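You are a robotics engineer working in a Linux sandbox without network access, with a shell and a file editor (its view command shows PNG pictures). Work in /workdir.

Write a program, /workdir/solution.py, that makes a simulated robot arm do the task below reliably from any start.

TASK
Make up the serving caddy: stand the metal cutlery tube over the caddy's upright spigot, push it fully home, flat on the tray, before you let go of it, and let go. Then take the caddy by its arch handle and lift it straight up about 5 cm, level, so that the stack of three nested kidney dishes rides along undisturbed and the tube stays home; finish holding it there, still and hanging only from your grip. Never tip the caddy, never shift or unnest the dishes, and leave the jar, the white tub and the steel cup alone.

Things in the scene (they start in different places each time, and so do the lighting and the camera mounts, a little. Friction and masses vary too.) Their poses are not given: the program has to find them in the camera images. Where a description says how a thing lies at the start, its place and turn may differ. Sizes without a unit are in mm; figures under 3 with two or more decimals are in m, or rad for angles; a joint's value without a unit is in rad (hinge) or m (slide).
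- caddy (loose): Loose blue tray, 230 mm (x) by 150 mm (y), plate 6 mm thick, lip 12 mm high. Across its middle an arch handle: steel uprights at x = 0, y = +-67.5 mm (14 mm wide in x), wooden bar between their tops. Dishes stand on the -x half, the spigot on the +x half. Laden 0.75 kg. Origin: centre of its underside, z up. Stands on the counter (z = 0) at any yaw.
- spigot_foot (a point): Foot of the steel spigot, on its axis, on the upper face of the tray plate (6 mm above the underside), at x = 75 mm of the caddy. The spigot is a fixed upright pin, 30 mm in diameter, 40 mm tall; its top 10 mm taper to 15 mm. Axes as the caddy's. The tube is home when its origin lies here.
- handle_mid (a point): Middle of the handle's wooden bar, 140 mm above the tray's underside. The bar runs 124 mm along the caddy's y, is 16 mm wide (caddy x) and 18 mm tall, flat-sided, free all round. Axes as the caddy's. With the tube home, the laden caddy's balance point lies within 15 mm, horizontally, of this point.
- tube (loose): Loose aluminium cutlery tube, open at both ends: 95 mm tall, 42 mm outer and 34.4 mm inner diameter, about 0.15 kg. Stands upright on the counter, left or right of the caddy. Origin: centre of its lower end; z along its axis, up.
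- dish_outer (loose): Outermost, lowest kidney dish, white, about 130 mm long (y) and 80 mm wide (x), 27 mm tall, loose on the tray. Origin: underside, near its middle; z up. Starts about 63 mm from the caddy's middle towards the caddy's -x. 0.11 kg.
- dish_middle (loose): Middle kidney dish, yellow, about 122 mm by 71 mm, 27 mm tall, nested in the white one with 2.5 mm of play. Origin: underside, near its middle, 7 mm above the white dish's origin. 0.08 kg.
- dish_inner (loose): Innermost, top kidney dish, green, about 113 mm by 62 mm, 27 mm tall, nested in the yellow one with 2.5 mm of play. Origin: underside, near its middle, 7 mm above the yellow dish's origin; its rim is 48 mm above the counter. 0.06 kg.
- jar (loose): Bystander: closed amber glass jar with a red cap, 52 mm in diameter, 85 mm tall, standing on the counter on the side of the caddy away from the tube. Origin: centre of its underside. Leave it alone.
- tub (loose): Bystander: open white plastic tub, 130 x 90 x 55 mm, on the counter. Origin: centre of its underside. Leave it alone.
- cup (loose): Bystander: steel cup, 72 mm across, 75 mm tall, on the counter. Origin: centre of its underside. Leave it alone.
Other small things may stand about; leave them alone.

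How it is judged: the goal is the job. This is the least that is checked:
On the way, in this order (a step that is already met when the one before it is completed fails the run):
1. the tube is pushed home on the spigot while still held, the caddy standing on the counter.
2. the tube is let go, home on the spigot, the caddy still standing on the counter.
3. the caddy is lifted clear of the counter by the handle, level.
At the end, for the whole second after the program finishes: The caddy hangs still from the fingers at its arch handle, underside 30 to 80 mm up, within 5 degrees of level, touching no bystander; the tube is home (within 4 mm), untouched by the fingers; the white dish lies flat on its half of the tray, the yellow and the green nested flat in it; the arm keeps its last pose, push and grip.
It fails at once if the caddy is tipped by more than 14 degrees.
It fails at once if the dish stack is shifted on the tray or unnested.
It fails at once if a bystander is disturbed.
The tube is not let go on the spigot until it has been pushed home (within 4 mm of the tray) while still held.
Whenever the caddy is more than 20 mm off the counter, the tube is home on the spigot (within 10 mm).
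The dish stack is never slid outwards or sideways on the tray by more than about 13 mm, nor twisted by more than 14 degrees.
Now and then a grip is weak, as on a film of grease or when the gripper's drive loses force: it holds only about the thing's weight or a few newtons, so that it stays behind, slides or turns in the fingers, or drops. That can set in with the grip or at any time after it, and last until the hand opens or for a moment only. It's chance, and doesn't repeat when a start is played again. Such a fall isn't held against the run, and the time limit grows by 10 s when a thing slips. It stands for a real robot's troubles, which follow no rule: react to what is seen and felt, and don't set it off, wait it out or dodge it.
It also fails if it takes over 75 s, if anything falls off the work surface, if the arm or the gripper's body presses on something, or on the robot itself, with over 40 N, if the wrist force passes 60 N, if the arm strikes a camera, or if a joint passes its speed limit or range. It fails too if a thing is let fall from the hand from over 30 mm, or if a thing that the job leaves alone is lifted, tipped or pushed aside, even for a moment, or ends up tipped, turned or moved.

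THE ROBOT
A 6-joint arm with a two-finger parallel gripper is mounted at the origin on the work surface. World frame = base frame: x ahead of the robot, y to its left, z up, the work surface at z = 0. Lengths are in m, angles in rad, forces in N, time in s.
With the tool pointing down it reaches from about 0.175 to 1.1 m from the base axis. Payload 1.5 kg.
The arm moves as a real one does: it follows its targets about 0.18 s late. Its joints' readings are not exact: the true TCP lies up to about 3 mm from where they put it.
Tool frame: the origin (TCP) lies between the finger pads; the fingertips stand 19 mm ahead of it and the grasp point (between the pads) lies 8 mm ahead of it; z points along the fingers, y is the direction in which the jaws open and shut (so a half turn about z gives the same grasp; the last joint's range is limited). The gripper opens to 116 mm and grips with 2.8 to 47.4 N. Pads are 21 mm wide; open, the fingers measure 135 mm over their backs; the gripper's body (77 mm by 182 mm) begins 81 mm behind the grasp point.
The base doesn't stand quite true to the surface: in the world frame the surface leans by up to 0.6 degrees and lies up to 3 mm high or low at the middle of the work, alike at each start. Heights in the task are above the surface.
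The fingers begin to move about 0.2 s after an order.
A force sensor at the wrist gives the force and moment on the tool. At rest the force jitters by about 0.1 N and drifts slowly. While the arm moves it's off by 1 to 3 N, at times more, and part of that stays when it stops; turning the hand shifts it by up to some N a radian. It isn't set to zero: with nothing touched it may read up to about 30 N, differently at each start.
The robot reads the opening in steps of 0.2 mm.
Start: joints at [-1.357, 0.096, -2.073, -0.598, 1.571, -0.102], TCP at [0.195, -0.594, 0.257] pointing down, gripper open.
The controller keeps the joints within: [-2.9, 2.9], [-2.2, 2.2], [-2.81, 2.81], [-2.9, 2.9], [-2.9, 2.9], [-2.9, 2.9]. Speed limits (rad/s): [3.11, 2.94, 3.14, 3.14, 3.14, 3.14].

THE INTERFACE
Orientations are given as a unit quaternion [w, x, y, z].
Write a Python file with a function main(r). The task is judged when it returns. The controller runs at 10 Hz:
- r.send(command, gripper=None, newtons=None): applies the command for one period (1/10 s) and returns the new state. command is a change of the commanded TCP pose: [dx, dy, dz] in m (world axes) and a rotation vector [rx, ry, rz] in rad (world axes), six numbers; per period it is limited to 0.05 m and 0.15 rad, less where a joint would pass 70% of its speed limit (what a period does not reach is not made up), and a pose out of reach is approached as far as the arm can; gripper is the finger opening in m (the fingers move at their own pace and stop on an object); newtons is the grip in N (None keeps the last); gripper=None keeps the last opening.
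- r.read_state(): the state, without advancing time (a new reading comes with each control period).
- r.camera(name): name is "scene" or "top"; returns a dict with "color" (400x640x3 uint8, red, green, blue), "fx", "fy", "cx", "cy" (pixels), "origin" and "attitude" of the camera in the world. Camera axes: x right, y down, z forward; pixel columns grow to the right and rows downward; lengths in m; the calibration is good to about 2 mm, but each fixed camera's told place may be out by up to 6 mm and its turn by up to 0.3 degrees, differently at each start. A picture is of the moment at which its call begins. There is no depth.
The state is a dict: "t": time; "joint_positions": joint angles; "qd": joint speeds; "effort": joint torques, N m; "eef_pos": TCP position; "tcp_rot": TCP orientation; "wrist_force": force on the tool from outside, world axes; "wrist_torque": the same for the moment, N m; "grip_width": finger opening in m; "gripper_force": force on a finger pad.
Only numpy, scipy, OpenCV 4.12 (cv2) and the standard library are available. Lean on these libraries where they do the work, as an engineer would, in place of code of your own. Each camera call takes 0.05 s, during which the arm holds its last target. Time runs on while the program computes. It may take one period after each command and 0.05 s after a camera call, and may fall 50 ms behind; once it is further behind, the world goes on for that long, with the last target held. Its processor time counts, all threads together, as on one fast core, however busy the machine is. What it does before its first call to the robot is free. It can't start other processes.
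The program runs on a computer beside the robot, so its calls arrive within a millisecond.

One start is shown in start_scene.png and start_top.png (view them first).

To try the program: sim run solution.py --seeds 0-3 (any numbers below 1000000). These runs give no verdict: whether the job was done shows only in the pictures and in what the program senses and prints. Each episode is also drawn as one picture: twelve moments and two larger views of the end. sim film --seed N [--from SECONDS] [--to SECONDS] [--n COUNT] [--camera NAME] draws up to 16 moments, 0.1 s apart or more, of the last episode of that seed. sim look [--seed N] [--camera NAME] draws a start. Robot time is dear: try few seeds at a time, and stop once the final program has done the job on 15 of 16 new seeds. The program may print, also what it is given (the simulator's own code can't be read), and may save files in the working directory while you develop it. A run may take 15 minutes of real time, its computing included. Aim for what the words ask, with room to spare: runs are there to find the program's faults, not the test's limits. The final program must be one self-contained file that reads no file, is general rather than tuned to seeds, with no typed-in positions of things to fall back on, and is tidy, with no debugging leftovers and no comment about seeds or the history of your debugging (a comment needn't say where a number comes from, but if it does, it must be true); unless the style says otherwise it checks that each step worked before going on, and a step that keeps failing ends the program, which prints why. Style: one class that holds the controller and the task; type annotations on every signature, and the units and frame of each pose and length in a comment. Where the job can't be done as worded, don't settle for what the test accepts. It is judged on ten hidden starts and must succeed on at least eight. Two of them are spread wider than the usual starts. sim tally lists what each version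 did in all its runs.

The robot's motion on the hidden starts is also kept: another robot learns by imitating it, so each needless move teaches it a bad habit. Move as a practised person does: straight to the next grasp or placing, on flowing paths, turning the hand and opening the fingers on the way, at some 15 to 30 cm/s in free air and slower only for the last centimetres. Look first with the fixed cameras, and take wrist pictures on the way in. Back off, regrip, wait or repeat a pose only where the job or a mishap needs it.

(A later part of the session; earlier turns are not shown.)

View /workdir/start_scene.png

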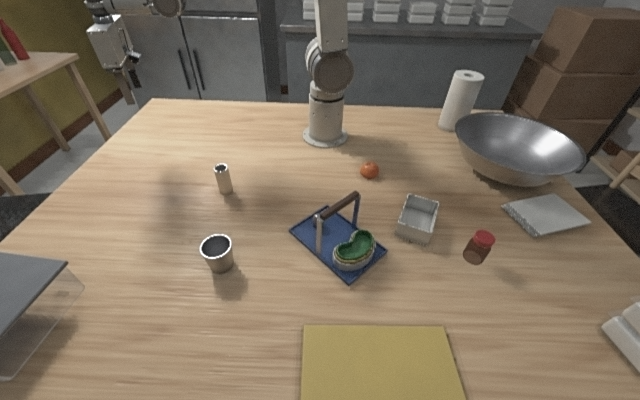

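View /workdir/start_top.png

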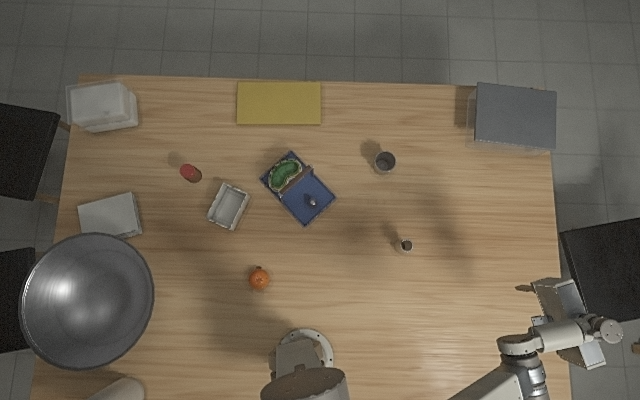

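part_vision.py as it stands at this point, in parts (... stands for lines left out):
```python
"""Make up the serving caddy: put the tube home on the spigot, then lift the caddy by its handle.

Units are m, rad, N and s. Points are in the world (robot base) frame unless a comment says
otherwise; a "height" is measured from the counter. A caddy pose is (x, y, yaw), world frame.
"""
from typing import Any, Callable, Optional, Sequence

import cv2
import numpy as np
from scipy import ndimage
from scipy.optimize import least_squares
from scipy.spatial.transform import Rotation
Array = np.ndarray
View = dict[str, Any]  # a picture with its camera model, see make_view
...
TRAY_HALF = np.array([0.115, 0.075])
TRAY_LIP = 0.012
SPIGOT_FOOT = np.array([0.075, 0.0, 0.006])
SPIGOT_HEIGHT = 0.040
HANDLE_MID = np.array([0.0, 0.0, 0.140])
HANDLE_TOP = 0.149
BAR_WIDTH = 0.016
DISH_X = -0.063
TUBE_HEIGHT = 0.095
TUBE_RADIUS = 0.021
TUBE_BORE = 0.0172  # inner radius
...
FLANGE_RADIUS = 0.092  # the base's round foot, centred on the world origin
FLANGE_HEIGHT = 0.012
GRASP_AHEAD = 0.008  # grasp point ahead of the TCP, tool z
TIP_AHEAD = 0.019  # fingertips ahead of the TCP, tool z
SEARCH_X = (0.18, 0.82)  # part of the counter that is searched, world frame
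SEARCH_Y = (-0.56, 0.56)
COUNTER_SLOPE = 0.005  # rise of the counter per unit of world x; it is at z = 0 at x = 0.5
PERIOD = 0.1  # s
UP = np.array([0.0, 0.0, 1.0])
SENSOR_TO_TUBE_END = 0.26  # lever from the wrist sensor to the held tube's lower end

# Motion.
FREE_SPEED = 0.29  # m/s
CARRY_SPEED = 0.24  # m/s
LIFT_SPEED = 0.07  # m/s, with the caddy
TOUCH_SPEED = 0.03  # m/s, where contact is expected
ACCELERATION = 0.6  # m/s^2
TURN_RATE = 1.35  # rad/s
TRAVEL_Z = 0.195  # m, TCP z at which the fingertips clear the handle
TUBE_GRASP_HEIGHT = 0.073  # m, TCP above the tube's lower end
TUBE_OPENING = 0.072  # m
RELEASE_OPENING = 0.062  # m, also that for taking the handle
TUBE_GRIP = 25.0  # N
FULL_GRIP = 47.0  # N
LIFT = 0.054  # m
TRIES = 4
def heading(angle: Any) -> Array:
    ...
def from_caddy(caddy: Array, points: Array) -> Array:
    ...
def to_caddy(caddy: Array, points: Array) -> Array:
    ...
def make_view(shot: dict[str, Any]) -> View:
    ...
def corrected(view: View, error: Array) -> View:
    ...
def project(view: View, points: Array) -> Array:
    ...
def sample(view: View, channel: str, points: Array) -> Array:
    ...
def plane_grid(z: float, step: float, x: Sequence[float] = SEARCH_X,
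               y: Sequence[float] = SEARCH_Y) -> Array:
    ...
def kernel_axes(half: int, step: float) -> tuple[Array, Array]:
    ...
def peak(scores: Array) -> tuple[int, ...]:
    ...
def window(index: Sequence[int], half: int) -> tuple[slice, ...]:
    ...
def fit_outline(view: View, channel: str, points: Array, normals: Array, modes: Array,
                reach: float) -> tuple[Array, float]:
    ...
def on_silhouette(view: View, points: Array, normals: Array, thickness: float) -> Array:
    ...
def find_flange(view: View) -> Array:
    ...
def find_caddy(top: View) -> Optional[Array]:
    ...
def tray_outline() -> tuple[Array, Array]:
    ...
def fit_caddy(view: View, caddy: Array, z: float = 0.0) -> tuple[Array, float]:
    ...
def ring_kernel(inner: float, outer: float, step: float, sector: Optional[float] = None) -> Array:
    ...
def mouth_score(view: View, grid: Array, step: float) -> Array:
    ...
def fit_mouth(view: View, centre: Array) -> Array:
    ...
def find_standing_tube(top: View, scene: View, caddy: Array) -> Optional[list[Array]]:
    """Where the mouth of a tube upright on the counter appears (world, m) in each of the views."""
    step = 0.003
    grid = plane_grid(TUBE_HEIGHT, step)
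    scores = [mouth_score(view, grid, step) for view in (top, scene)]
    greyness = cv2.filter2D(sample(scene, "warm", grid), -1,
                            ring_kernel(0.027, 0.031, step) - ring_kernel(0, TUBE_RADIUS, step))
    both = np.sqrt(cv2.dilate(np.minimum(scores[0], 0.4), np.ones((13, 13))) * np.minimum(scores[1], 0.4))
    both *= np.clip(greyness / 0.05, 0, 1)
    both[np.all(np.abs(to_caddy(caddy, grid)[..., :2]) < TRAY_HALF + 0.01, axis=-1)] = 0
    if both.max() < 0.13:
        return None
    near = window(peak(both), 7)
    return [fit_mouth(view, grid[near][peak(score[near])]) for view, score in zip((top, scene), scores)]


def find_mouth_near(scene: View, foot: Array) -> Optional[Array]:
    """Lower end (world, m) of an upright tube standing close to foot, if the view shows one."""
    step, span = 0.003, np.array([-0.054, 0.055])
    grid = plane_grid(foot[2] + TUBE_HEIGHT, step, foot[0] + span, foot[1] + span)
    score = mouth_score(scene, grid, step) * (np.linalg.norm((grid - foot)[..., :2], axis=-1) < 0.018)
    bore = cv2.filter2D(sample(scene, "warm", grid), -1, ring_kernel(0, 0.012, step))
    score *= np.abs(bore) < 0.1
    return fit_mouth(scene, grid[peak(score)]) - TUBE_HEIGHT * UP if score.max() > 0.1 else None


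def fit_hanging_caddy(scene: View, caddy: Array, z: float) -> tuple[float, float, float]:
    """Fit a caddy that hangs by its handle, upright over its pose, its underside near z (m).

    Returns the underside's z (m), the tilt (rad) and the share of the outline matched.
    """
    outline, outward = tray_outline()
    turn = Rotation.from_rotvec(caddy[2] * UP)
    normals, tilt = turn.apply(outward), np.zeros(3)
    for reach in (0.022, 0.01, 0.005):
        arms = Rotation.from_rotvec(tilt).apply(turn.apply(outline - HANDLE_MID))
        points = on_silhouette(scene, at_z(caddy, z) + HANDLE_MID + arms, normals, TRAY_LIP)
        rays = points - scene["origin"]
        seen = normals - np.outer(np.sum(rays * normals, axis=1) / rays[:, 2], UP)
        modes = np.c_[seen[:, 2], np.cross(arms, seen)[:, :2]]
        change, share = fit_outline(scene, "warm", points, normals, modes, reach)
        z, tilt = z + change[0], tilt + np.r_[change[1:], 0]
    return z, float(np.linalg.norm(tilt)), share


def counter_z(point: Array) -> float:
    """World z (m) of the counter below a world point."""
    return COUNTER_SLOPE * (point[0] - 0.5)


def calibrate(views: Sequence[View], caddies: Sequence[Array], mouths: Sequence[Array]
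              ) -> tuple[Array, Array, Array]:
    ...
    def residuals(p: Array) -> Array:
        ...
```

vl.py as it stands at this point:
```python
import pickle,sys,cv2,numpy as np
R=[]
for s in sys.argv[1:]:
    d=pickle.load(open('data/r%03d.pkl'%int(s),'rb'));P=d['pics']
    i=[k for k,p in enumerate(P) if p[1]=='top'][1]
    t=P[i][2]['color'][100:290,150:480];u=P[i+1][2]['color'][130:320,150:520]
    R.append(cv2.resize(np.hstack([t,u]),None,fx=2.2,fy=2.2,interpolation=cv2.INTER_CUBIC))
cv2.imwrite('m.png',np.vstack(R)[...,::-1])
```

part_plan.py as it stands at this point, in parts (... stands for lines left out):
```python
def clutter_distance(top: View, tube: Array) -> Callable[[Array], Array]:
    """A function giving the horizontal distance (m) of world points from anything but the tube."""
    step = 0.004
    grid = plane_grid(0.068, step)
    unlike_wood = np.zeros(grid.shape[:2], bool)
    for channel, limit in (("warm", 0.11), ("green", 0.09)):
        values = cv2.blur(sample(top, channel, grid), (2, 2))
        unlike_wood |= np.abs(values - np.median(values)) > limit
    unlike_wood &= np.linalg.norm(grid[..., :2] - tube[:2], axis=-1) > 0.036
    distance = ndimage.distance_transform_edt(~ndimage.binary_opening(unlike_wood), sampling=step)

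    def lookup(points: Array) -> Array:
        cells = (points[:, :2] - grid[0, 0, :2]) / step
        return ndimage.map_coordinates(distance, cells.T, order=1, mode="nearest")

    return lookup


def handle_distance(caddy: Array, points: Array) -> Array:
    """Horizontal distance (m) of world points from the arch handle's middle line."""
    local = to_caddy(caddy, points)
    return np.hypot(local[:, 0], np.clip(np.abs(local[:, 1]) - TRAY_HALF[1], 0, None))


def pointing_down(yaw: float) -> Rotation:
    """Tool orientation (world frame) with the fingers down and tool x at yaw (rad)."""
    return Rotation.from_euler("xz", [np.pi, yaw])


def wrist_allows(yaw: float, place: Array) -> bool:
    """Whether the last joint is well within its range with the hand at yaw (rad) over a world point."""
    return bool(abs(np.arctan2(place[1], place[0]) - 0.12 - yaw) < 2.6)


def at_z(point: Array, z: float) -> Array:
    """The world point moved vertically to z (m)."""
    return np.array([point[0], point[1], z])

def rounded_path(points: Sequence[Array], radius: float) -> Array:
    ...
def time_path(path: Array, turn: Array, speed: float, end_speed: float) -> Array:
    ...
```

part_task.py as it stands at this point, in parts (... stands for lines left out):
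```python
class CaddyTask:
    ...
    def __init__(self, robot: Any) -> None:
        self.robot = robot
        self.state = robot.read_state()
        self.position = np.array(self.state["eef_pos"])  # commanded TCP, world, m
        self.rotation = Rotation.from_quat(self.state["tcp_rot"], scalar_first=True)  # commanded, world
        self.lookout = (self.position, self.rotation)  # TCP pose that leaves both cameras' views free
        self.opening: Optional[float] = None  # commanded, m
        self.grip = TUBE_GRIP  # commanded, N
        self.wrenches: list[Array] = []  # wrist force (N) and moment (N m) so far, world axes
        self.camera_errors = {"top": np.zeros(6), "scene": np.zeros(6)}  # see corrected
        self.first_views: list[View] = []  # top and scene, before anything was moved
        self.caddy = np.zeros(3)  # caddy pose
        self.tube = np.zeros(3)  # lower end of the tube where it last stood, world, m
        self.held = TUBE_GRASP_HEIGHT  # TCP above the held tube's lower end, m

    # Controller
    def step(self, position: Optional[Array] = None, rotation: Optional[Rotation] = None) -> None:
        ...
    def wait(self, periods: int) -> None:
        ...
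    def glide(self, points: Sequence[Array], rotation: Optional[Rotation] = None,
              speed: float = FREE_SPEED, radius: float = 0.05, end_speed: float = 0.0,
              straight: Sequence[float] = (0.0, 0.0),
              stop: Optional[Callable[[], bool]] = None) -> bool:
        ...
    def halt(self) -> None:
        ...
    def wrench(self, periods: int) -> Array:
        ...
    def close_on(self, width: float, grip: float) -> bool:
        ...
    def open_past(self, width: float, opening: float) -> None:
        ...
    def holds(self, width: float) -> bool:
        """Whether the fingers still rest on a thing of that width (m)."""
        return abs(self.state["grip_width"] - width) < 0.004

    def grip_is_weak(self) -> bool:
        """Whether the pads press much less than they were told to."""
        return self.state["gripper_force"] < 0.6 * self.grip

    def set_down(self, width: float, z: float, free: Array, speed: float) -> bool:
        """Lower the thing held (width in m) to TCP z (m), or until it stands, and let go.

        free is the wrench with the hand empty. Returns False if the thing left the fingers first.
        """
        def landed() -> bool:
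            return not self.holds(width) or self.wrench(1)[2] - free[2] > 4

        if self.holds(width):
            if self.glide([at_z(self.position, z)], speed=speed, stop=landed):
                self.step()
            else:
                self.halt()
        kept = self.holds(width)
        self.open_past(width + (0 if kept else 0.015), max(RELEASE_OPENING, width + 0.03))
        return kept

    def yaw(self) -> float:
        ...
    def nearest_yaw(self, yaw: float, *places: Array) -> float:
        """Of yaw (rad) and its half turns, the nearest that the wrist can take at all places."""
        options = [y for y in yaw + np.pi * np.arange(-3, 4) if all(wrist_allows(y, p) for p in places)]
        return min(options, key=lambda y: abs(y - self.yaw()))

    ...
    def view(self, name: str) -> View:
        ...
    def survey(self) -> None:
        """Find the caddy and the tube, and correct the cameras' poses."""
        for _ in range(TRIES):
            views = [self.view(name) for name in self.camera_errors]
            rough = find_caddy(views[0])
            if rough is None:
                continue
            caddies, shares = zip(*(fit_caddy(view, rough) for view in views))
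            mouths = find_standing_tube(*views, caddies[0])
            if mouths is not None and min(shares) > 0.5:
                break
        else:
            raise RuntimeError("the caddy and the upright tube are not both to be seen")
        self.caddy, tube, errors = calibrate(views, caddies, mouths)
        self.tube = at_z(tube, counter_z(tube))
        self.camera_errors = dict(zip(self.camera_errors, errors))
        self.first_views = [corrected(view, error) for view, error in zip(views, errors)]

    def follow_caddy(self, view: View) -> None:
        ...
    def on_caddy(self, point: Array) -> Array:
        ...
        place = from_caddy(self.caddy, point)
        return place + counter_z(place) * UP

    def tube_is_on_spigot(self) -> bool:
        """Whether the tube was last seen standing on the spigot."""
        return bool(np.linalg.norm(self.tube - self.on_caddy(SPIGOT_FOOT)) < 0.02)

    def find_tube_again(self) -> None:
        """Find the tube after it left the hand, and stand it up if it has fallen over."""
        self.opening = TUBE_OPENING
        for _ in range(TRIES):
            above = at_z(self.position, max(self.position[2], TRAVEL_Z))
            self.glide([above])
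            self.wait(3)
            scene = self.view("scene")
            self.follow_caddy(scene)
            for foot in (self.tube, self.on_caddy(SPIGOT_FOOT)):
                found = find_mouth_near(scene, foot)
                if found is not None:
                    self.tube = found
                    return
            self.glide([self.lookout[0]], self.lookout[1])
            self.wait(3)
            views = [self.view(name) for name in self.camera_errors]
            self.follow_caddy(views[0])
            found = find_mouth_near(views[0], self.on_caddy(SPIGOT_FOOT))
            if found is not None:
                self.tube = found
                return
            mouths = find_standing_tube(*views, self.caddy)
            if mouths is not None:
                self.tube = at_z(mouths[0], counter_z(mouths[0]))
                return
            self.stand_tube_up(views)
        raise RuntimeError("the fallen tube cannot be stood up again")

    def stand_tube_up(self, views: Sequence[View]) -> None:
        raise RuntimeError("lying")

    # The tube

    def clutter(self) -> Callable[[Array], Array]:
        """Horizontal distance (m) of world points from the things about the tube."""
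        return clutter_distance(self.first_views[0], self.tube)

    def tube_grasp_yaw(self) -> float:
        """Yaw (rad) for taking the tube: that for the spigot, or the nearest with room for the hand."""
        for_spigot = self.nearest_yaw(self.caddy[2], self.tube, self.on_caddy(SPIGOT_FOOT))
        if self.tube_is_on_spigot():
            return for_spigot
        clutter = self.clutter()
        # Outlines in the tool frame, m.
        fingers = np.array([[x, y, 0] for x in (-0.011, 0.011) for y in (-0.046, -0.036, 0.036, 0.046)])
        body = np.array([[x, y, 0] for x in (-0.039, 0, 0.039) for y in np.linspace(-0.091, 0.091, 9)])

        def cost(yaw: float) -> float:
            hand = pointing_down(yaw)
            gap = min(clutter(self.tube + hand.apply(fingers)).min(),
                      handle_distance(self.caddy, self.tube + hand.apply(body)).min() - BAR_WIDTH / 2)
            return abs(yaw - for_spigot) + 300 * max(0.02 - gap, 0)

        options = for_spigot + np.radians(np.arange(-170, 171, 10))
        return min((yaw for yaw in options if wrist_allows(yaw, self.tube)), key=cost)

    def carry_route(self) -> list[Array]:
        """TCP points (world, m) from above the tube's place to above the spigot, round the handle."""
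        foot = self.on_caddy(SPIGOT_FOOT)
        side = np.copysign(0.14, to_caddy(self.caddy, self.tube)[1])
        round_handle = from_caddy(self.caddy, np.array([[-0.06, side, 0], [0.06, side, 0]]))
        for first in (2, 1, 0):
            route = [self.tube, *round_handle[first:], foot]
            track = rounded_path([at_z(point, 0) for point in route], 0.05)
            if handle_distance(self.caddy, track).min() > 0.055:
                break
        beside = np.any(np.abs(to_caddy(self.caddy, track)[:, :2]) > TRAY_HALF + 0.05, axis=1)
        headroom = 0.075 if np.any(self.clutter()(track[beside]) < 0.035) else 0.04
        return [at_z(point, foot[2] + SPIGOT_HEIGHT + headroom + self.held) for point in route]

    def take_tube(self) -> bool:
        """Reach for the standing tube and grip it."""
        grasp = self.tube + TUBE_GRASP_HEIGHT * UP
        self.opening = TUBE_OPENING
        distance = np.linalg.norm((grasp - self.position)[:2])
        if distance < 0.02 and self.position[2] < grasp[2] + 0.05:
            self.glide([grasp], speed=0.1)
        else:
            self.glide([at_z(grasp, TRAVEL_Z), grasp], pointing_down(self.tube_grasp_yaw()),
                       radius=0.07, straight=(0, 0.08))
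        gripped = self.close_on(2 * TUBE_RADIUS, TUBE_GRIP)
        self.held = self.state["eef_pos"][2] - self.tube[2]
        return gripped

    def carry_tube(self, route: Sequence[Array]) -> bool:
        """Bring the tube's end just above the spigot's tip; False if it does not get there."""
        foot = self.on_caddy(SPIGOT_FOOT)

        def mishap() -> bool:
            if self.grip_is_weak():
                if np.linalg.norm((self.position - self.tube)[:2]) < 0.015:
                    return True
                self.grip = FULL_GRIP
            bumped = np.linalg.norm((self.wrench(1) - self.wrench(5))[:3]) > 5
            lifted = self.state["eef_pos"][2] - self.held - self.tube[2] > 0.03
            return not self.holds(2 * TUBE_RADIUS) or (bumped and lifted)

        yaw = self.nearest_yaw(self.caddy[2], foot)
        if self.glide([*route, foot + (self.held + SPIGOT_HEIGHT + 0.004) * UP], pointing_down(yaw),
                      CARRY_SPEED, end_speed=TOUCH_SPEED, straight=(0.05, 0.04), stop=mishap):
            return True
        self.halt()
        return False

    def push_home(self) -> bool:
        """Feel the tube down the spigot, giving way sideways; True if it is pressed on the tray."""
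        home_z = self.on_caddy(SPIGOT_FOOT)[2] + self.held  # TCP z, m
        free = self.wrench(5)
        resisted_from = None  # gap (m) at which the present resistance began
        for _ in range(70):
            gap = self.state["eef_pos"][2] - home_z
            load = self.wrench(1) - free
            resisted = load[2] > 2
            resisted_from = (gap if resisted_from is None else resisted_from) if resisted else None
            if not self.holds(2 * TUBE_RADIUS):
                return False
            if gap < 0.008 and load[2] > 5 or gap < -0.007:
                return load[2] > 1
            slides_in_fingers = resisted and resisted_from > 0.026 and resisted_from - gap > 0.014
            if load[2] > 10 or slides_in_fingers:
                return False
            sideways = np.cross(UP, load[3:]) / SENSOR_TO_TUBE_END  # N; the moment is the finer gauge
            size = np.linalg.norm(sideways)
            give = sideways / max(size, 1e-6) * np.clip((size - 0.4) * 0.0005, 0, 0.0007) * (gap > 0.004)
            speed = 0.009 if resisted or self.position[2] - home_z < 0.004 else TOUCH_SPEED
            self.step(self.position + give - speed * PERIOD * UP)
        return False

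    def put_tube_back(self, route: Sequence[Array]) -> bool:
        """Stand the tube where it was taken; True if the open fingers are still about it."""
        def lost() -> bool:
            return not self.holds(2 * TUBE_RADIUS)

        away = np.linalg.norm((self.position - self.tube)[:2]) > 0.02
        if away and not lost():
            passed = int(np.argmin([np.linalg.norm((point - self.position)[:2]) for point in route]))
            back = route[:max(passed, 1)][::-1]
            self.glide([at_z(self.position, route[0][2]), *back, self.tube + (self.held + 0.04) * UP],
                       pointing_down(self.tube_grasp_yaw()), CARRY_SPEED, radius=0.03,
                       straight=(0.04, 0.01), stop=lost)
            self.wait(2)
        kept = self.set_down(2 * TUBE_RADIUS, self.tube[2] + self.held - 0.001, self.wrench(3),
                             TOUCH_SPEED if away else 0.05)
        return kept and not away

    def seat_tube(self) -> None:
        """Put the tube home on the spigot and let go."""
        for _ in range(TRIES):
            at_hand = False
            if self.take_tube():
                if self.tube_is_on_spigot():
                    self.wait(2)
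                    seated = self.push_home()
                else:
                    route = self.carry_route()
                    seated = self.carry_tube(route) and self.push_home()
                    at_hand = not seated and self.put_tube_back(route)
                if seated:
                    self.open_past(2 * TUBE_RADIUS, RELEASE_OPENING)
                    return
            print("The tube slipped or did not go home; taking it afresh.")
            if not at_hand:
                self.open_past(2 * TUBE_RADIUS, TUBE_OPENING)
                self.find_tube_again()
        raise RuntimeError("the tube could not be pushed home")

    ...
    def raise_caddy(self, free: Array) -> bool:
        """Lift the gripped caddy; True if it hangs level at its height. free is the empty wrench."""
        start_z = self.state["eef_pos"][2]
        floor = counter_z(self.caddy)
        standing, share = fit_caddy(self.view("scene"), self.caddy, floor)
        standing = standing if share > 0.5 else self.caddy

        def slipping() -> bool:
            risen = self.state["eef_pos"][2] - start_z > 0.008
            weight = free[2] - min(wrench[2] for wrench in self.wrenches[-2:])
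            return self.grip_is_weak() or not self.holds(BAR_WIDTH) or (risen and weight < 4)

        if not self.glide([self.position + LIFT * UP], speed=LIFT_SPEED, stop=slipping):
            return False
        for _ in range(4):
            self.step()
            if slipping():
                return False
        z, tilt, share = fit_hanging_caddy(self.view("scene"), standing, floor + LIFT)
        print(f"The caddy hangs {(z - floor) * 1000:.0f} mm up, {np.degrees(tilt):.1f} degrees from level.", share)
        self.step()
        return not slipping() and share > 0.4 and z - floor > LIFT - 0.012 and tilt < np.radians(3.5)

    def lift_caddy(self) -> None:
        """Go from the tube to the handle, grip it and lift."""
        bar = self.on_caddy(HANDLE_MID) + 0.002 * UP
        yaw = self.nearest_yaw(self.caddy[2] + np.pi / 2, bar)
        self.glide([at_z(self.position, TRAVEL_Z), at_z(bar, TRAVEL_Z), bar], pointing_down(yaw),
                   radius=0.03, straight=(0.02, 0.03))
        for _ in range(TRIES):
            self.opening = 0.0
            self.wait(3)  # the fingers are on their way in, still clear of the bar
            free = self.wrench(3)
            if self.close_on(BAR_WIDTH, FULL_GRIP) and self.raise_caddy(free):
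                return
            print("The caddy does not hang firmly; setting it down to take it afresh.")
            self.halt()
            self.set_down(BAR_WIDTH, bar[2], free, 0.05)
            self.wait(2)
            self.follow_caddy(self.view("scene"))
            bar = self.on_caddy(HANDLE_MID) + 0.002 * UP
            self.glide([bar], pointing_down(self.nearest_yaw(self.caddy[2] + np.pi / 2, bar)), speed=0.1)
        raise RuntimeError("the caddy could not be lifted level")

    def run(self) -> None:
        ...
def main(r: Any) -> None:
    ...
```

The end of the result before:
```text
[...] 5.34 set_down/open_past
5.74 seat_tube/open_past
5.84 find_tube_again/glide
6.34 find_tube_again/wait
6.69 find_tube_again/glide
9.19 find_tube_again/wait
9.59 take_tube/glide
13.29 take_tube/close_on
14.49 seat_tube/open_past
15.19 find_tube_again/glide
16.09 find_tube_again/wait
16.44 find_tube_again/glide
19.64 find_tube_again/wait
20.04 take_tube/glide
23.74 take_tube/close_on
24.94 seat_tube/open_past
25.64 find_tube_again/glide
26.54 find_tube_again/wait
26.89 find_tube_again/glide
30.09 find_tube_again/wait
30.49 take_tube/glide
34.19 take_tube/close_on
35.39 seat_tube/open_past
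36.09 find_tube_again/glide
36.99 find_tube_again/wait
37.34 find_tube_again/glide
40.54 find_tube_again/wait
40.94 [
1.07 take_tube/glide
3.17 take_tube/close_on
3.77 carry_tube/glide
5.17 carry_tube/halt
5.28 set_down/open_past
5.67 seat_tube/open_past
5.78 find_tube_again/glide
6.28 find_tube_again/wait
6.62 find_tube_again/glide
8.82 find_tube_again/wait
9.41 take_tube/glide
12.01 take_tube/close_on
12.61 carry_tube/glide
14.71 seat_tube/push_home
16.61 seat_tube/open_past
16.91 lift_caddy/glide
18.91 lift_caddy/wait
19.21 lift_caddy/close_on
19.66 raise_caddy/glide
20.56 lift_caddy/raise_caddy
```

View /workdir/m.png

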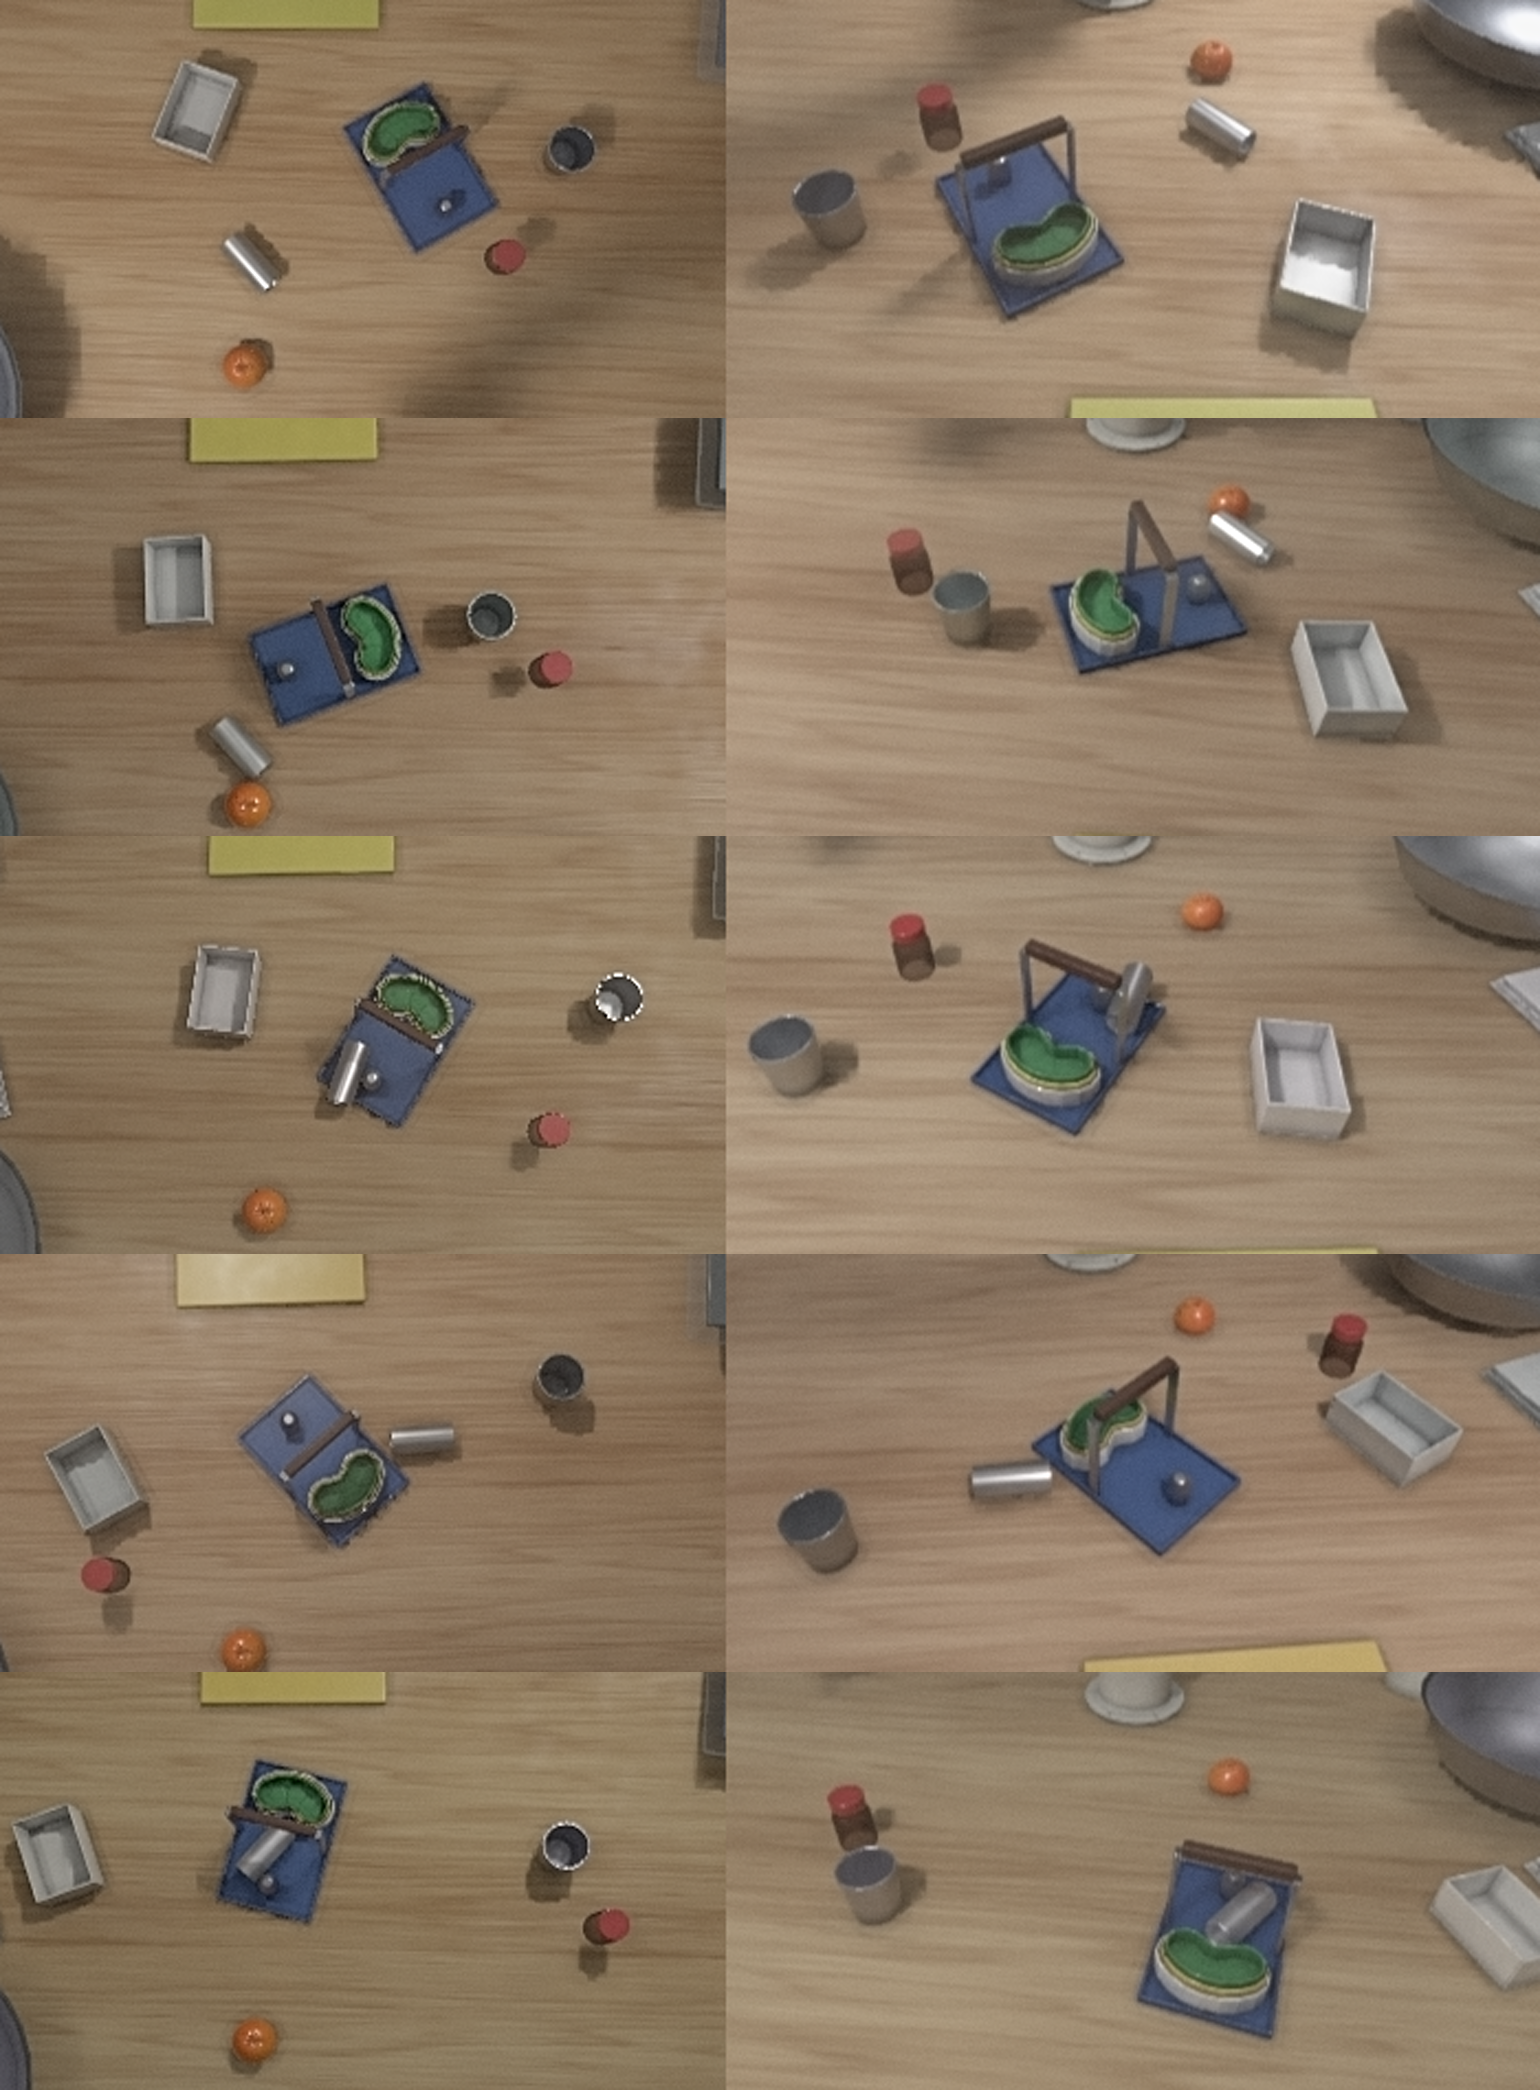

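```bash
cd /workdir; python3 - <<'E'
s=open('part_vision.py').read()
s=s.replace('''def fit_hanging_caddy(''','''def find_lying_tube(views: Sequence[View], before: Sequence[View]) -> Optional[tuple[Array, float]]:
    """A grey bar that was not there before: its centre (x, y in m) and its axis' bearing (rad)."""
    step = 0.003
    grid = plane_grid(TUBE_RADIUS + 0.006, step, (0.12, 0.9))
    maps = []
    for view, old in zip(views, before):
        warm = sample(view, "warm", grid)
        grey = np.clip((0.16 - np.abs(warm - 0.02)) / 0.08, 0, 1)
        maps.append(grey * np.clip((np.abs(warm - sample(old, "warm", grid)) - 0.03) / 0.06, 0, 1))
    new = 0.75 * maps[0] + 0.25 * maps[1]
    near = window(peak(cv2.blur(new, (15, 15))), 36)
    xs, ys = kernel_axes(20, step)
    best, found = 0.45, None
    for bearing in np.radians(np.arange(0, 180, 3)):
        x, y = xs * np.cos(bearing) + ys * np.sin(bearing), ys * np.cos(bearing) - xs * np.sin(bearing)
        outside = np.maximum(np.abs(x) - TUBE_HEIGHT / 2, np.abs(y) - 0.017)
        inside = np.clip(0.5 - outside / step, 0, 1)
        kernel = inside - 0.5 * (1 - inside) * (outside < 0.009)
        score = cv2.filter2D(new[near], -1, np.float32(kernel / inside.sum()))
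        if score.max() > best:
            best, found = score.max(), (grid[near][peak(score)][:2], float(bearing))
    print(best,end=' ')
    return found


def fit_hanging_caddy(''')
s=s.replace("    return fit_mouth(scene, grid[peak","    print('ms %.2f'%score.max(),end=' ')\n    return fit_mouth(scene, grid[peak")
open('part_vision.py','w').write(s)
E
cat > t1.py <<'E'
import pickle,time
exec(open('part_vision.py').read()+open('part_plan.py').read())
np.set_printoptions(precision=3,suppress=True)
def ld(s):
    d=pickle.load(open('data/r%03d.pkl'%s,'rb'));P=d['pics'];V=[make_view(P[i][2]) for i in (0,1)]
    c0=find_caddy(V[0]);C=[fit_caddy(v,c0)[0] for v in V];cad,tube,err=calibrate(V,C,find_standing_tube(*V,C[0]))
    return d,[corrected(make_view(p[2]),err[int(p[1]=='scene')]) for p in P],cad,tube
if __name__=='__main__':
  for s in (0,1,2,3,4,6,7,9):
    d,V,cad,tube=ld(s);fl=counter_z(cad)
    st,sh=fit_caddy(V[-2],cad,fl)
    a=fit_hanging_caddy(V[-2],st,fl);b=fit_hanging_caddy(V[-1],st,fl+.054)
    print(s,(st-cad)*1e3,'%.2f'%sh,np.array(a)*[1e3,57.3,1],np.array(b)*[1e3,57.3,1],find_mouth_near(V[-2],from_caddy(cad,SPIGOT_FOOT)),find_mouth_near(V[1],from_caddy(cad,SPIGOT_FOOT)),find_mouth_near(V[1],np.r_[tube,0]),tube)
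  for s in (5,9,10,12,15,21,23):
    d,V,cad,tube=ld(s);i=[k for k,p in enumerate(d['pics']) if p[1]=='top'][1];t=time.time()
    print(s,find_lying_tube(V[i:i+2],V[:2]),round(time.time()-t,2),[find_mouth_near(v,from_caddy(cad,SPIGOT_FOOT)) for v in V[i:i+2]],find_mouth_near(V[i+1],np.r_[tube,0]),tube)
E
python3 t1.py
```

```text
ms 0.41 ms 0.03 ms 0.85 0 [  1.762  -3.601 -15.014] 0.81 [5.153 1.835 0.829] [54.983  0.809  0.814] [0.562 0.127 0.006] None [0.578 0.238 0.   ] [0.578 0.238]
ms 0.59 ms 0.02 ms 0.51 1 [0.947 0.153 2.515] 0.81 [3.802 1.067 0.821] [55.714  0.986  0.821] [ 0.63  -0.131  0.006] None [ 0.458 -0.384  0.   ] [ 0.457 -0.384]
ms 0.54 ms 0.00 ms 0.39 2 [3.59  1.361 6.446] 0.90 [-0.828  0.341  0.893] [48.504  1.984  0.779] [0.535 0.017 0.006] None [ 0.531 -0.283  0.   ] [ 0.53  -0.283]
ms 0.49 ms 0.00 ms 0.36 3 [ 2.961  0.531 -6.469] 0.84 [2.074 0.994 0.879] [56.022  1.036  0.907] [0.667 0.074 0.006] None [0.372 0.356 0.   ] [0.37  0.356]
ms 0.28 ms 0.00 ms 0.78 4 [4.929 0.412 7.746] 0.80 [4.015 1.447 0.829] [51.404  0.861  0.886] [0.495 0.089 0.006] None [ 0.397 -0.198  0.   ] [ 0.397 -0.198]
ms 0.85 ms 0.04 ms 0.67 6 [ 0.411  1.442 -2.418] 0.77 [-3.66   1.646  0.807] [25.041  4.984  0.579] [0.516 0.004 0.006] None [0.391 0.208 0.   ] [0.389 0.209]
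ms 0.24 ms 0.00 ms 0.24 7 [  1.577   0.002 -10.738] 0.81 [-2.4    1.417  0.829] [45.723  5.478  0.836] [ 0.612 -0.052  0.006] None [0.397 0.231 0.   ] [0.396 0.231]
ms 0.54 ms 0.00 ms 0.27 9 [  3.43   -2.68  -11.121] 0.81 [0.481 0.117 0.836] [45.338  2.595  0.836] [0.468 0.061 0.006] None [ 0.352 -0.318  0.   ] [ 0.35  -0.319]
0.56092906 ms 0.00 ms 0.00 ms 0.61 5 (array([0.276, 0.394]), 0.5759586531581288) 0.31 [None, None] [0.362 0.311 0.   ] [0.361 0.316]
0.45 ms 0.00 ms 0.00 ms 0.00 9 None 0.31 [None, None] None [ 0.35  -0.319]
0.84217405 ms 0.00 ms 0.00 ms 0.00 10 (array([0.402, 0.154]), 0.7330382858376184) 0.31 [None, None] None [0.465 0.366]
0.82567376 ms 0.00 ms 0.00 ms 0.00 12 (array([0.327, 0.169]), 0.7853981633974483) 0.34 [None, None] None [0.361 0.318]
0.6941671 ms 0.09 ms 0.00 ms 0.00 15 (array([0.456, 0.031]), 2.827433388230814) 0.31 [None, None] None [0.406 0.246]
0.851789 ms 0.18 ms 0.00 ms 0.00 21 (array([ 0.561, -0.113]), 1.6231562043547265) 0.31 [array([0.576, 0.085, 0.006]), None] None [ 0.481 -0.316]
0.7980117 ms 0.12 ms 0.00 ms 0.00 23 (array([0.534, 0.148]), 2.356194490192345) 0.31 [array([0.499, 0.133, 0.006]), None] None [0.441 0.323]
```

```bash
cd /workdir; python3 - <<'E'
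import re
def rep(s,a,b):
    assert s.count(a)==1,(a,s.count(a)); return s.replace(a,b)
def body(s,start,end,new):
    i=s.index(start); j=s.index(end,i); return s[:i]+new+s[j:]
s=open('part_vision.py').read()
s=rep(s,"    print(best,end=' ')\n","");s=rep(s,"    print('ms %.2f'%score.max(),end=' ')\n","")
s=rep(s,"both.max() < 0.13","both.max() < 0.1");s=rep(s,"best, found = 0.45, None","best, found = 0.5, None")
s=body(s,"def fit_hanging_caddy(","def counter_z(",'''def fit_hanging_caddy(scene: View, caddy: Array, z: float) -> tuple[float, float, float]:
    """Fit a caddy that was lifted by its handle from the given pose, its underside near z (m).

    Between flat pads it can only slide down or turn about its x axis. Returns the underside's
    z (m), that turn (rad) and the share of the outline matched.
    """
    outline, outward = tray_outline()
    turn = Rotation.from_rotvec(caddy[2] * UP)
    normals, axis, tilt = turn.apply(outward), heading(caddy[2]), 0.0
    for reach in (0.022, 0.01, 0.005):
        arms = Rotation.from_rotvec(tilt * axis).apply(turn.apply(outline - HANDLE_MID))
        points = on_silhouette(scene, at_z(caddy, z) + HANDLE_MID + arms, normals, TRAY_LIP)
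        rays = points - scene["origin"]
        seen = normals - np.outer(np.sum(rays * normals, axis=1) / rays[:, 2], UP)
        modes = np.c_[seen[:, 2], np.cross(arms, seen) @ axis]
        change, share = fit_outline(scene, "warm", points, normals, modes, reach)
        z, tilt = z + change[0], tilt + change[1]
    return z, abs(tilt), share


''')
open('part_vision.py','w').write(s)

s=open('part_plan.py').read()
s=body(s,"def clutter_distance(","def pointing_down(",'''def clutter_map(top: View, tube: Array) -> Array:
    """Horizontal distance (m) of each cell of the counter from anything but the standing tube."""
    grid = plane_grid(0.068, CLUTTER_STEP)
    unlike_wood = np.zeros(grid.shape[:2], bool)
    for channel, limit in (("warm", 0.11), ("green", 0.09)):
        values = cv2.blur(sample(top, channel, grid), (2, 2))
        unlike_wood |= np.abs(values - np.median(values)) > limit
    unlike_wood &= np.linalg.norm(grid[..., :2] - tube[:2], axis=-1) > 0.036
    return ndimage.distance_transform_edt(~ndimage.binary_opening(unlike_wood), sampling=CLUTTER_STEP)


def clutter_distance(clutter: Array, points: Array) -> Array:
    """The clutter map's values (m) below world points."""
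    cells = (np.atleast_2d(points)[:, :2] - [SEARCH_X[0], SEARCH_Y[0]]) / CLUTTER_STEP
    return ndimage.map_coordinates(clutter, cells.T, order=1, mode="nearest")


def box_distance(points: Array, centre: Sequence[float], half: Sequence[float]) -> Array:
    """Distance (m, negative inside) of points from an axis-aligned box in the same frame."""
    beyond = np.abs(points - centre) - half
    return np.linalg.norm(np.clip(beyond, 0, None), axis=-1) + np.clip(beyond.max(axis=-1), None, 0)


def handle_distance(caddy: Array, points: Array) -> Array:
    """Distance (m) of world points from the handle and the space under it."""
    return box_distance(to_caddy(caddy, points), (0, 0, 0), (BAR_WIDTH / 2, TRAY_HALF[1], HANDLE_TOP))


def obstacle_distance(caddy: Array, clutter: Array, points: Array) -> Array:
    """Distance (m) of world points from the handle, the spigot, the dishes and other things."""
    local = to_caddy(caddy, points)
    beside = np.any(np.abs(local[:, :2]) > TRAY_HALF + 0.045, axis=1)
    others = np.hypot(clutter_distance(clutter, points), np.clip(points[:, 2] - CLUTTER_HEIGHT, 0, None))
    return np.min([handle_distance(caddy, points),
                   box_distance(local, SPIGOT_FOOT, (0.013, 0.013, SPIGOT_HEIGHT)),
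                   box_distance(local, (DISH_X, 0, 0), (0.042, 0.067, 0.05)),
                   np.where(beside, others, np.inf)], axis=0)


def hand_points(opening: float) -> Array:
    """Points (m, tool frame) over the fingers at that opening (m) and over the hand's body."""
    faces = (-opening / 2 - 0.01, -opening / 2, opening / 2, opening / 2 + 0.01)
    fingers = product((-0.011, 0.011), faces, np.linspace(-0.06, TIP_AHEAD, 6))
    body = product((-0.039, 0, 0.039), np.linspace(-0.091, 0.091, 9), (-0.073, -0.12, -0.17))
    return np.array([*fingers, *body])


def leaning(bearing: float, lean: float, flipped: bool) -> Rotation:
    """Tool orientation (world frame) whose wrist leans by lean (rad) towards bearing (rad)."""
    return Rotation.from_rotvec(lean * heading(bearing + np.pi / 2)) * pointing_down(bearing + np.pi * flipped)


''')
s=rep(s,'''def wrist_allows(yaw: float, place: Array) -> bool:
    """Whether the last joint is well within its range with the hand at yaw (rad) over a world point."""
    return bool(abs(np.arctan2(place[1], place[0]) - 0.12 - yaw) < 2.6)
''','''def wrist_angle(yaw: float, place: Array) -> float:
    """About what the last joint reads (rad) with the hand at yaw (rad) over a world point."""
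    return float(np.arctan2(place[1], place[0]) - 0.12 - yaw)
''')
open('part_plan.py','w').write(s)

s=open('part_vision.py').read()
s=rep(s,"from typing","from itertools import product\nfrom typing")
s=rep(s,"PERIOD = 0.1","CLUTTER_STEP = 0.004  # cell size of the map of other things\nCLUTTER_HEIGHT = 0.085  # height allowed for them\nWRIST_RANGE = 2.6  # rad, the part of the last joint's range that is used\nPERIOD = 0.1")
open('part_vision.py','w').write(s)

s=open('part_task.py').read()
s=rep(s,"        self.caddy = np.zeros(3)","        self.clutter = np.zeros((1, 1))  # see clutter_map\n        self.caddy = np.zeros(3)")
s=rep(s,"above the held tube's lower end, m\n","above the held tube's lower end, m\n        self.slid = False  # whether the grip on the tube has been felt to weaken\n")
s=rep(s,"zip(views, errors)]\n","zip(views, errors)]\n        self.clutter = clutter_map(self.first_views[0], self.tube)\n")
s=body(s,"    def set_down(","    def yaw(",'''    def set_down(self, width: float, z: float, free: Array) -> bool:
        """Lower the thing held (width in m) to TCP z (m), or until it stands, and let go.

        free is the wrench off the counter. Returns False if the thing left the fingers first.
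        """
        while self.holds(width) and self.wrench(1)[2] - free[2] < 4 and self.position[2] > z:
            # It may have slid down the pads: feel the way, unless they are too weak to press on it.
            high = self.position[2] - z > 0.05
            speed = 0.12 if high else 0.07 if self.grip_is_weak() else TOUCH_SPEED
            self.step(at_z(self.position, max(self.position[2] - speed * PERIOD, z)))
        if self.position[2] > z:
            self.halt()
        kept = self.holds(width)
        self.open_past(width if kept else width + 0.015, max(RELEASE_OPENING, width + 0.03))
        return kept

''')
s=rep(s,'''        options = [y for y in yaw + np.pi * np.arange(-3, 4) if all(wrist_allows(y, p) for p in places)]
''','''        options = [option for option in yaw + np.pi * np.arange(-3, 4)
                   if all(abs(wrist_angle(option, place)) < WRIST_RANGE for place in places)]
''')
s=rep(s,"key=lambda y: abs(y - self.yaw()))","key=lambda option: abs(option - self.yaw()))")
s=body(s,"    def find_tube_again(","    def take_tube(",'''    def find_tube_again(self) -> None:
        """Find the tube after it left the hand, and stand it up if it has fallen over."""
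        self.opening = TUBE_OPENING
        for _ in range(TRIES):
            self.glide([at_z(self.position, max(self.position[2], TRAVEL_Z))])
            self.wait(2)
            if self.sees_tube_standing(self.view("scene")):
                return
            self.glide([self.lookout[0]], self.lookout[1])
            self.wait(2)
            views = [self.view(name) for name in self.camera_errors]
            self.follow_caddy(views[0])
            lying = find_lying_tube(views, self.first_views)
            if lying is not None:
                self.stand_tube_up(*lying)
                continue
            if self.sees_tube_standing(views[1]):
                return
            mouths = find_standing_tube(*views, self.caddy)
            if mouths is not None:
                self.tube = at_z(mouths[0], counter_z(mouths[0]))
                return
        raise RuntimeError("the dropped tube is not to be found or stood up again")

    def sees_tube_standing(self, scene: View) -> bool:
        """Look for the tube where it last stood and on the spigot, and note where it is."""
        for foot in (self.tube, self.on_caddy(SPIGOT_FOOT)):
            found = find_mouth_near(scene, foot)
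            if found is not None:
                self.tube = found
                return True
        return False

    # The tube

    def room_for_hand(self, position: Array, rotation: Rotation, opening: float) -> float:
        """Least distance (m) from other things of the hand at a TCP pose (world, m) and opening (m)."""
        points = position + rotation.apply(hand_points(opening))
        return float(obstacle_distance(self.caddy, self.clutter, points).min())

    def tube_grasp_yaw(self) -> float:
        """Yaw (rad) for taking the tube: that for the spigot, or the nearest with room for the hand."""
        for_spigot = self.nearest_yaw(self.caddy[2], self.tube, self.on_caddy(SPIGOT_FOOT))
        if self.tube_is_on_spigot():
            return for_spigot

        def cost(yaw: float) -> float:
            room = self.room_for_hand(self.tube + TUBE_GRASP_HEIGHT * UP, pointing_down(yaw), TUBE_OPENING)
            return abs(yaw - for_spigot) + 300 * max(0.02 - room, 0)

        options = for_spigot + np.radians(np.arange(-170, 171, 10))
        return min((yaw for yaw in options if abs(wrist_angle(yaw, self.tube)) < WRIST_RANGE), key=cost)

    def carry_route(self) -> list[Array]:
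        """TCP points (world, m) from above the tube's place to above the spigot, round the handle."""
        foot = self.on_caddy(SPIGOT_FOOT)
        side = np.copysign(0.14, to_caddy(self.caddy, self.tube)[1])
        round_handle = from_caddy(self.caddy, np.array([[-0.06, side, 0], [0.06, side, 0]]))
        for first in (2, 1, 0):
            route = [self.tube, *round_handle[first:], foot]
            track = rounded_path([at_z(point, 0) for point in route], 0.05)
            if handle_distance(self.caddy, track).min() > 0.047:
                break
        beside = np.any(np.abs(to_caddy(self.caddy, track)[:, :2]) > TRAY_HALF + 0.05, axis=1)
        crosses_things = np.any((clutter_distance(self.clutter, track) < 0.035) & beside)
        headroom = 0.075 if crosses_things else 0.04
        return [at_z(point, foot[2] + SPIGOT_HEIGHT + headroom + self.held) for point in route]

''')
s=rep(s,'''        self.held = self.state["eef_pos"][2] - self.tube[2]
        return gripped''','''        self.held, self.slid = self.state["eef_pos"][2] - self.tube[2], False
        return gripped''')
s=body(s,"    def carry_tube(","    def push_home(",'''    def over_free_counter(self) -> bool:
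        """Whether the tube could be put straight down from the commanded position."""
        return bool(np.linalg.norm((self.position - self.tube)[:2]) < 0.012
                    or clutter_distance(self.clutter, self.position)[0] > 0.06
                    and handle_distance(self.caddy, at_z(self.position, 0)) > 0.11)

    def carry_tube(self, route: Sequence[Array]) -> bool:
        """Bring the tube over the spigot's tip; False if it has to be put down or is lost."""
        foot = self.on_caddy(SPIGOT_FOOT)
        hand = pointing_down(self.nearest_yaw(self.caddy[2], foot))

        def mishap() -> bool:
            if self.grip_is_weak():
                self.grip, self.slid = FULL_GRIP, True
            lifted = self.state["eef_pos"][2] - self.held - self.tube[2] > 0.03
            bumped = lifted and np.linalg.norm((self.wrench(1) - self.wrench(5))[:3]) > 5
            return bumped or not self.holds(2 * TUBE_RADIUS) or (self.slid and self.over_free_counter())

        def near_spigot() -> bool:
            return bool(np.linalg.norm((self.position - foot)[:2]) < 0.045)

        if self.glide([*route, foot + (self.held + SPIGOT_HEIGHT + 0.004) * UP], hand, CARRY_SPEED,
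                      end_speed=TOUCH_SPEED, straight=(0.05, 0.04),
                      stop=lambda: mishap() or (self.slid and near_spigot())):
            return True
        # A tube that may have slid down the pads comes in level and is felt all the way down.
        if near_spigot() and not mishap() and self.glide([at_z(foot, self.position[2])], hand, stop=mishap):
            self.wait(2)
            return True
        self.halt()
        return False

''')
s=rep(s,"        for _ in range(70):\n","        for _ in range(90):\n")
s=rep(s,'''            if gap < 0.008 and load[2] > 5 or gap < -0.007:
''','''            self.slid = self.slid or self.grip_is_weak()
            if (gap < (0.026 if self.slid else 0.008) and load[2] > 5) or gap < -0.007:
''')
s=body(s,"    def put_tube_back(","    def seat_tube(",'''    def put_tube_down(self, route: Sequence[Array]) -> bool:
        """Stand the tube on the counter, going back along the route if there is no room below.

        True if it was never taken from its place and the open fingers are still about it.
        """
        def lost() -> bool:
            return not self.holds(2 * TUBE_RADIUS)

        unmoved = np.linalg.norm((self.position - self.tube)[:2]) < 0.012
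        if not lost() and not self.over_free_counter():
            ahead = np.argmin([np.linalg.norm((point - self.position)[:2]) for point in route])
            self.glide([at_z(self.position, route[0][2]), *route[:max(ahead, 1)][::-1]],
                       pointing_down(self.tube_grasp_yaw()), CARRY_SPEED, radius=0.03,
                       straight=(0.04, 0), stop=lost)
            self.wait(2)
        if not unmoved and self.over_free_counter():
            self.tube = at_z(self.position, counter_z(self.position))
        floor = self.tube[2] + self.held - (0.001 if unmoved else 0.005)
        return self.set_down(2 * TUBE_RADIUS, floor, self.wrench(3)) and unmoved

    def lying_grasp(self, centre: Array, axis: float) -> tuple[Array, float, float, bool, float]:
        """The roomiest slanted grasp of a tube lying at centre (world, m) along axis (rad).

        Returns the grasp point (world, m), the arguments of leaning, and how far (m) the grasp
        is from the end that will be the lower.
        """
        best, choice = -np.inf, None
        for bearing, lean, shift in product((axis, axis + np.pi), np.radians([45, 35, 55]),
                                            (0.012, 0.0, 0.025, -0.012, -0.025)):
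            point = centre + shift * heading(bearing)
            hand = leaning(bearing, lean, False)
            room = min(self.room_for_hand(point - hand.apply([0, 0, GRASP_AHEAD + back]), hand, RELEASE_OPENING)
                       for back in (0.0, 0.03, 0.06))
            if min(room, 0.015) > best + 0.001:
                flipped = np.cos(wrist_angle(bearing, point)) < 0
                best, choice = min(room, 0.015), (point, bearing, lean, flipped, TUBE_HEIGHT / 2 + shift)
        if best < -0.002:
            raise RuntimeError("the dropped tube lies where the hand has no room to take it")
        return choice

    def stand_tube_up(self, centre: Array, axis: float) -> None:
        """Take the lying tube aslant, swing it upright and stand it on a free part of the counter."""
        on_tray = np.all(np.abs(to_caddy(self.caddy, at_z(centre, 0))[:2]) < TRAY_HALF)
        centre = at_z(centre, counter_z(centre) + on_tray * SPIGOT_FOOT[2] + TUBE_RADIUS + 0.004)
        point, bearing, lean, flipped, lower_end = self.lying_grasp(centre, axis)
        hand = leaning(bearing, lean, flipped)
        grasp, back = (point - hand.apply([0, 0, GRASP_AHEAD + run]) for run in (0.0, 0.06))
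        high = TRAVEL_Z + 0.04
        self.opening = RELEASE_OPENING
        self.glide([at_z(back, high)], pointing_down(self.nearest_yaw(bearing, point) if False else
                   self.unwound(bearing + np.pi * flipped, point)))
        self.glide([back, grasp], hand, speed=0.15, radius=0.02, straight=(0, 0.12))
        self.wait(1)
        if not self.close_on(2 * TUBE_RADIUS, TUBE_GRIP):
            self.open_past(2 * TUBE_RADIUS, RELEASE_OPENING)
            self.glide([back, at_z(back, high)], pointing_down(self.yaw()), radius=0.02, straight=(0.1, 0))
            return
        places = plane_grid(0, 0.02, (0.42, 0.62), (-0.4, 0.4)).reshape(-1, 3)
        room = np.minimum(clutter_distance(self.clutter, places), handle_distance(self.caddy, places) - 0.1)
        place = places[np.argmax(np.minimum(room, 0.13) - 0.1 * np.linalg.norm(places - point, axis=1))]
        self.tube = at_z(place, counter_z(place))
        upright = leaning(bearing, lean - np.pi / 2, flipped)
        stand = self.tube + lower_end * UP - upright.apply([0, 0, GRASP_AHEAD])
        self.glide([back, at_z(back, high), at_z(stand, high), stand + 0.02 * UP], upright, CARRY_SPEED,
                   straight=(0.16, 0.08), stop=lambda: not self.holds(2 * TUBE_RADIUS))
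        self.wait(2)
        self.set_down(2 * TUBE_RADIUS, stand[2] - 0.02, self.wrench(2))
        self.glide([at_z(self.position, high)], pointing_down(self.yaw()), straight=(0.07, 0))

''')
s=rep(s,'''        self.glide([at_z(back, high)], pointing_down(self.nearest_yaw(bearing, point) if False else
                   self.unwound(bearing + np.pi * flipped, point)))
        self.glide([back, grasp], hand, speed=0.15, radius=0.02, straight=(0, 0.12))
''','''        self.glide([at_z(back, high), back, grasp], hand, radius=0.03, straight=(0, 0.2))
''')
s=rep(s,"self.put_tube_back(route)","self.put_tube_down(route)")
s=rep(s,"self.set_down(BAR_WIDTH, bar[2], free, 0.05)","self.set_down(BAR_WIDTH, bar[2], free)")
s=rep(s,'from level.", share)','from level.")')
s=rep(s,"z - floor > LIFT - 0.012 and tilt < np.radians(3.5)","z - floor > LIFT - 0.016 and tilt < np.radians(4.5)")
open('part_task.py','w').write(s)
E
sed -i 's/,find_mouth_near(V\[-2\].*$/)/; /for s in (5,9/,$d' t1.py; python3 t1.py
```

```text
0 [  1.762  -3.601 -15.014] 0.81 [3.064 1.121 0.807] [54.242  0.53   0.821]
1 [0.947 0.153 2.515] 0.81 [3.354 0.946 0.821] [54.78   0.675  0.8  ]
2 [3.59  1.361 6.446] 0.90 [0.154 0.053 0.9  ] [55.051  0.177  0.821]
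3 [ 2.961  0.531 -6.469] 0.84 [0.315 0.012 0.857] [52.974  0.07   0.929]
4 [4.929 0.412 7.746] 0.80 [-0.142  0.101  0.821] [54.497  0.522  0.843]
6 [ 0.411  1.442 -2.418] 0.77 [-1.14   0.698  0.793] [8.951 8.632 0.486]
7 [  1.577   0.002 -10.738] 0.81 [0.383 0.022 0.8  ] [52.683  0.059  0.807]
9 [  3.43   -2.68  -11.121] 0.81 [0.123 0.002 0.836] [53.135  0.415  0.85 ]
```

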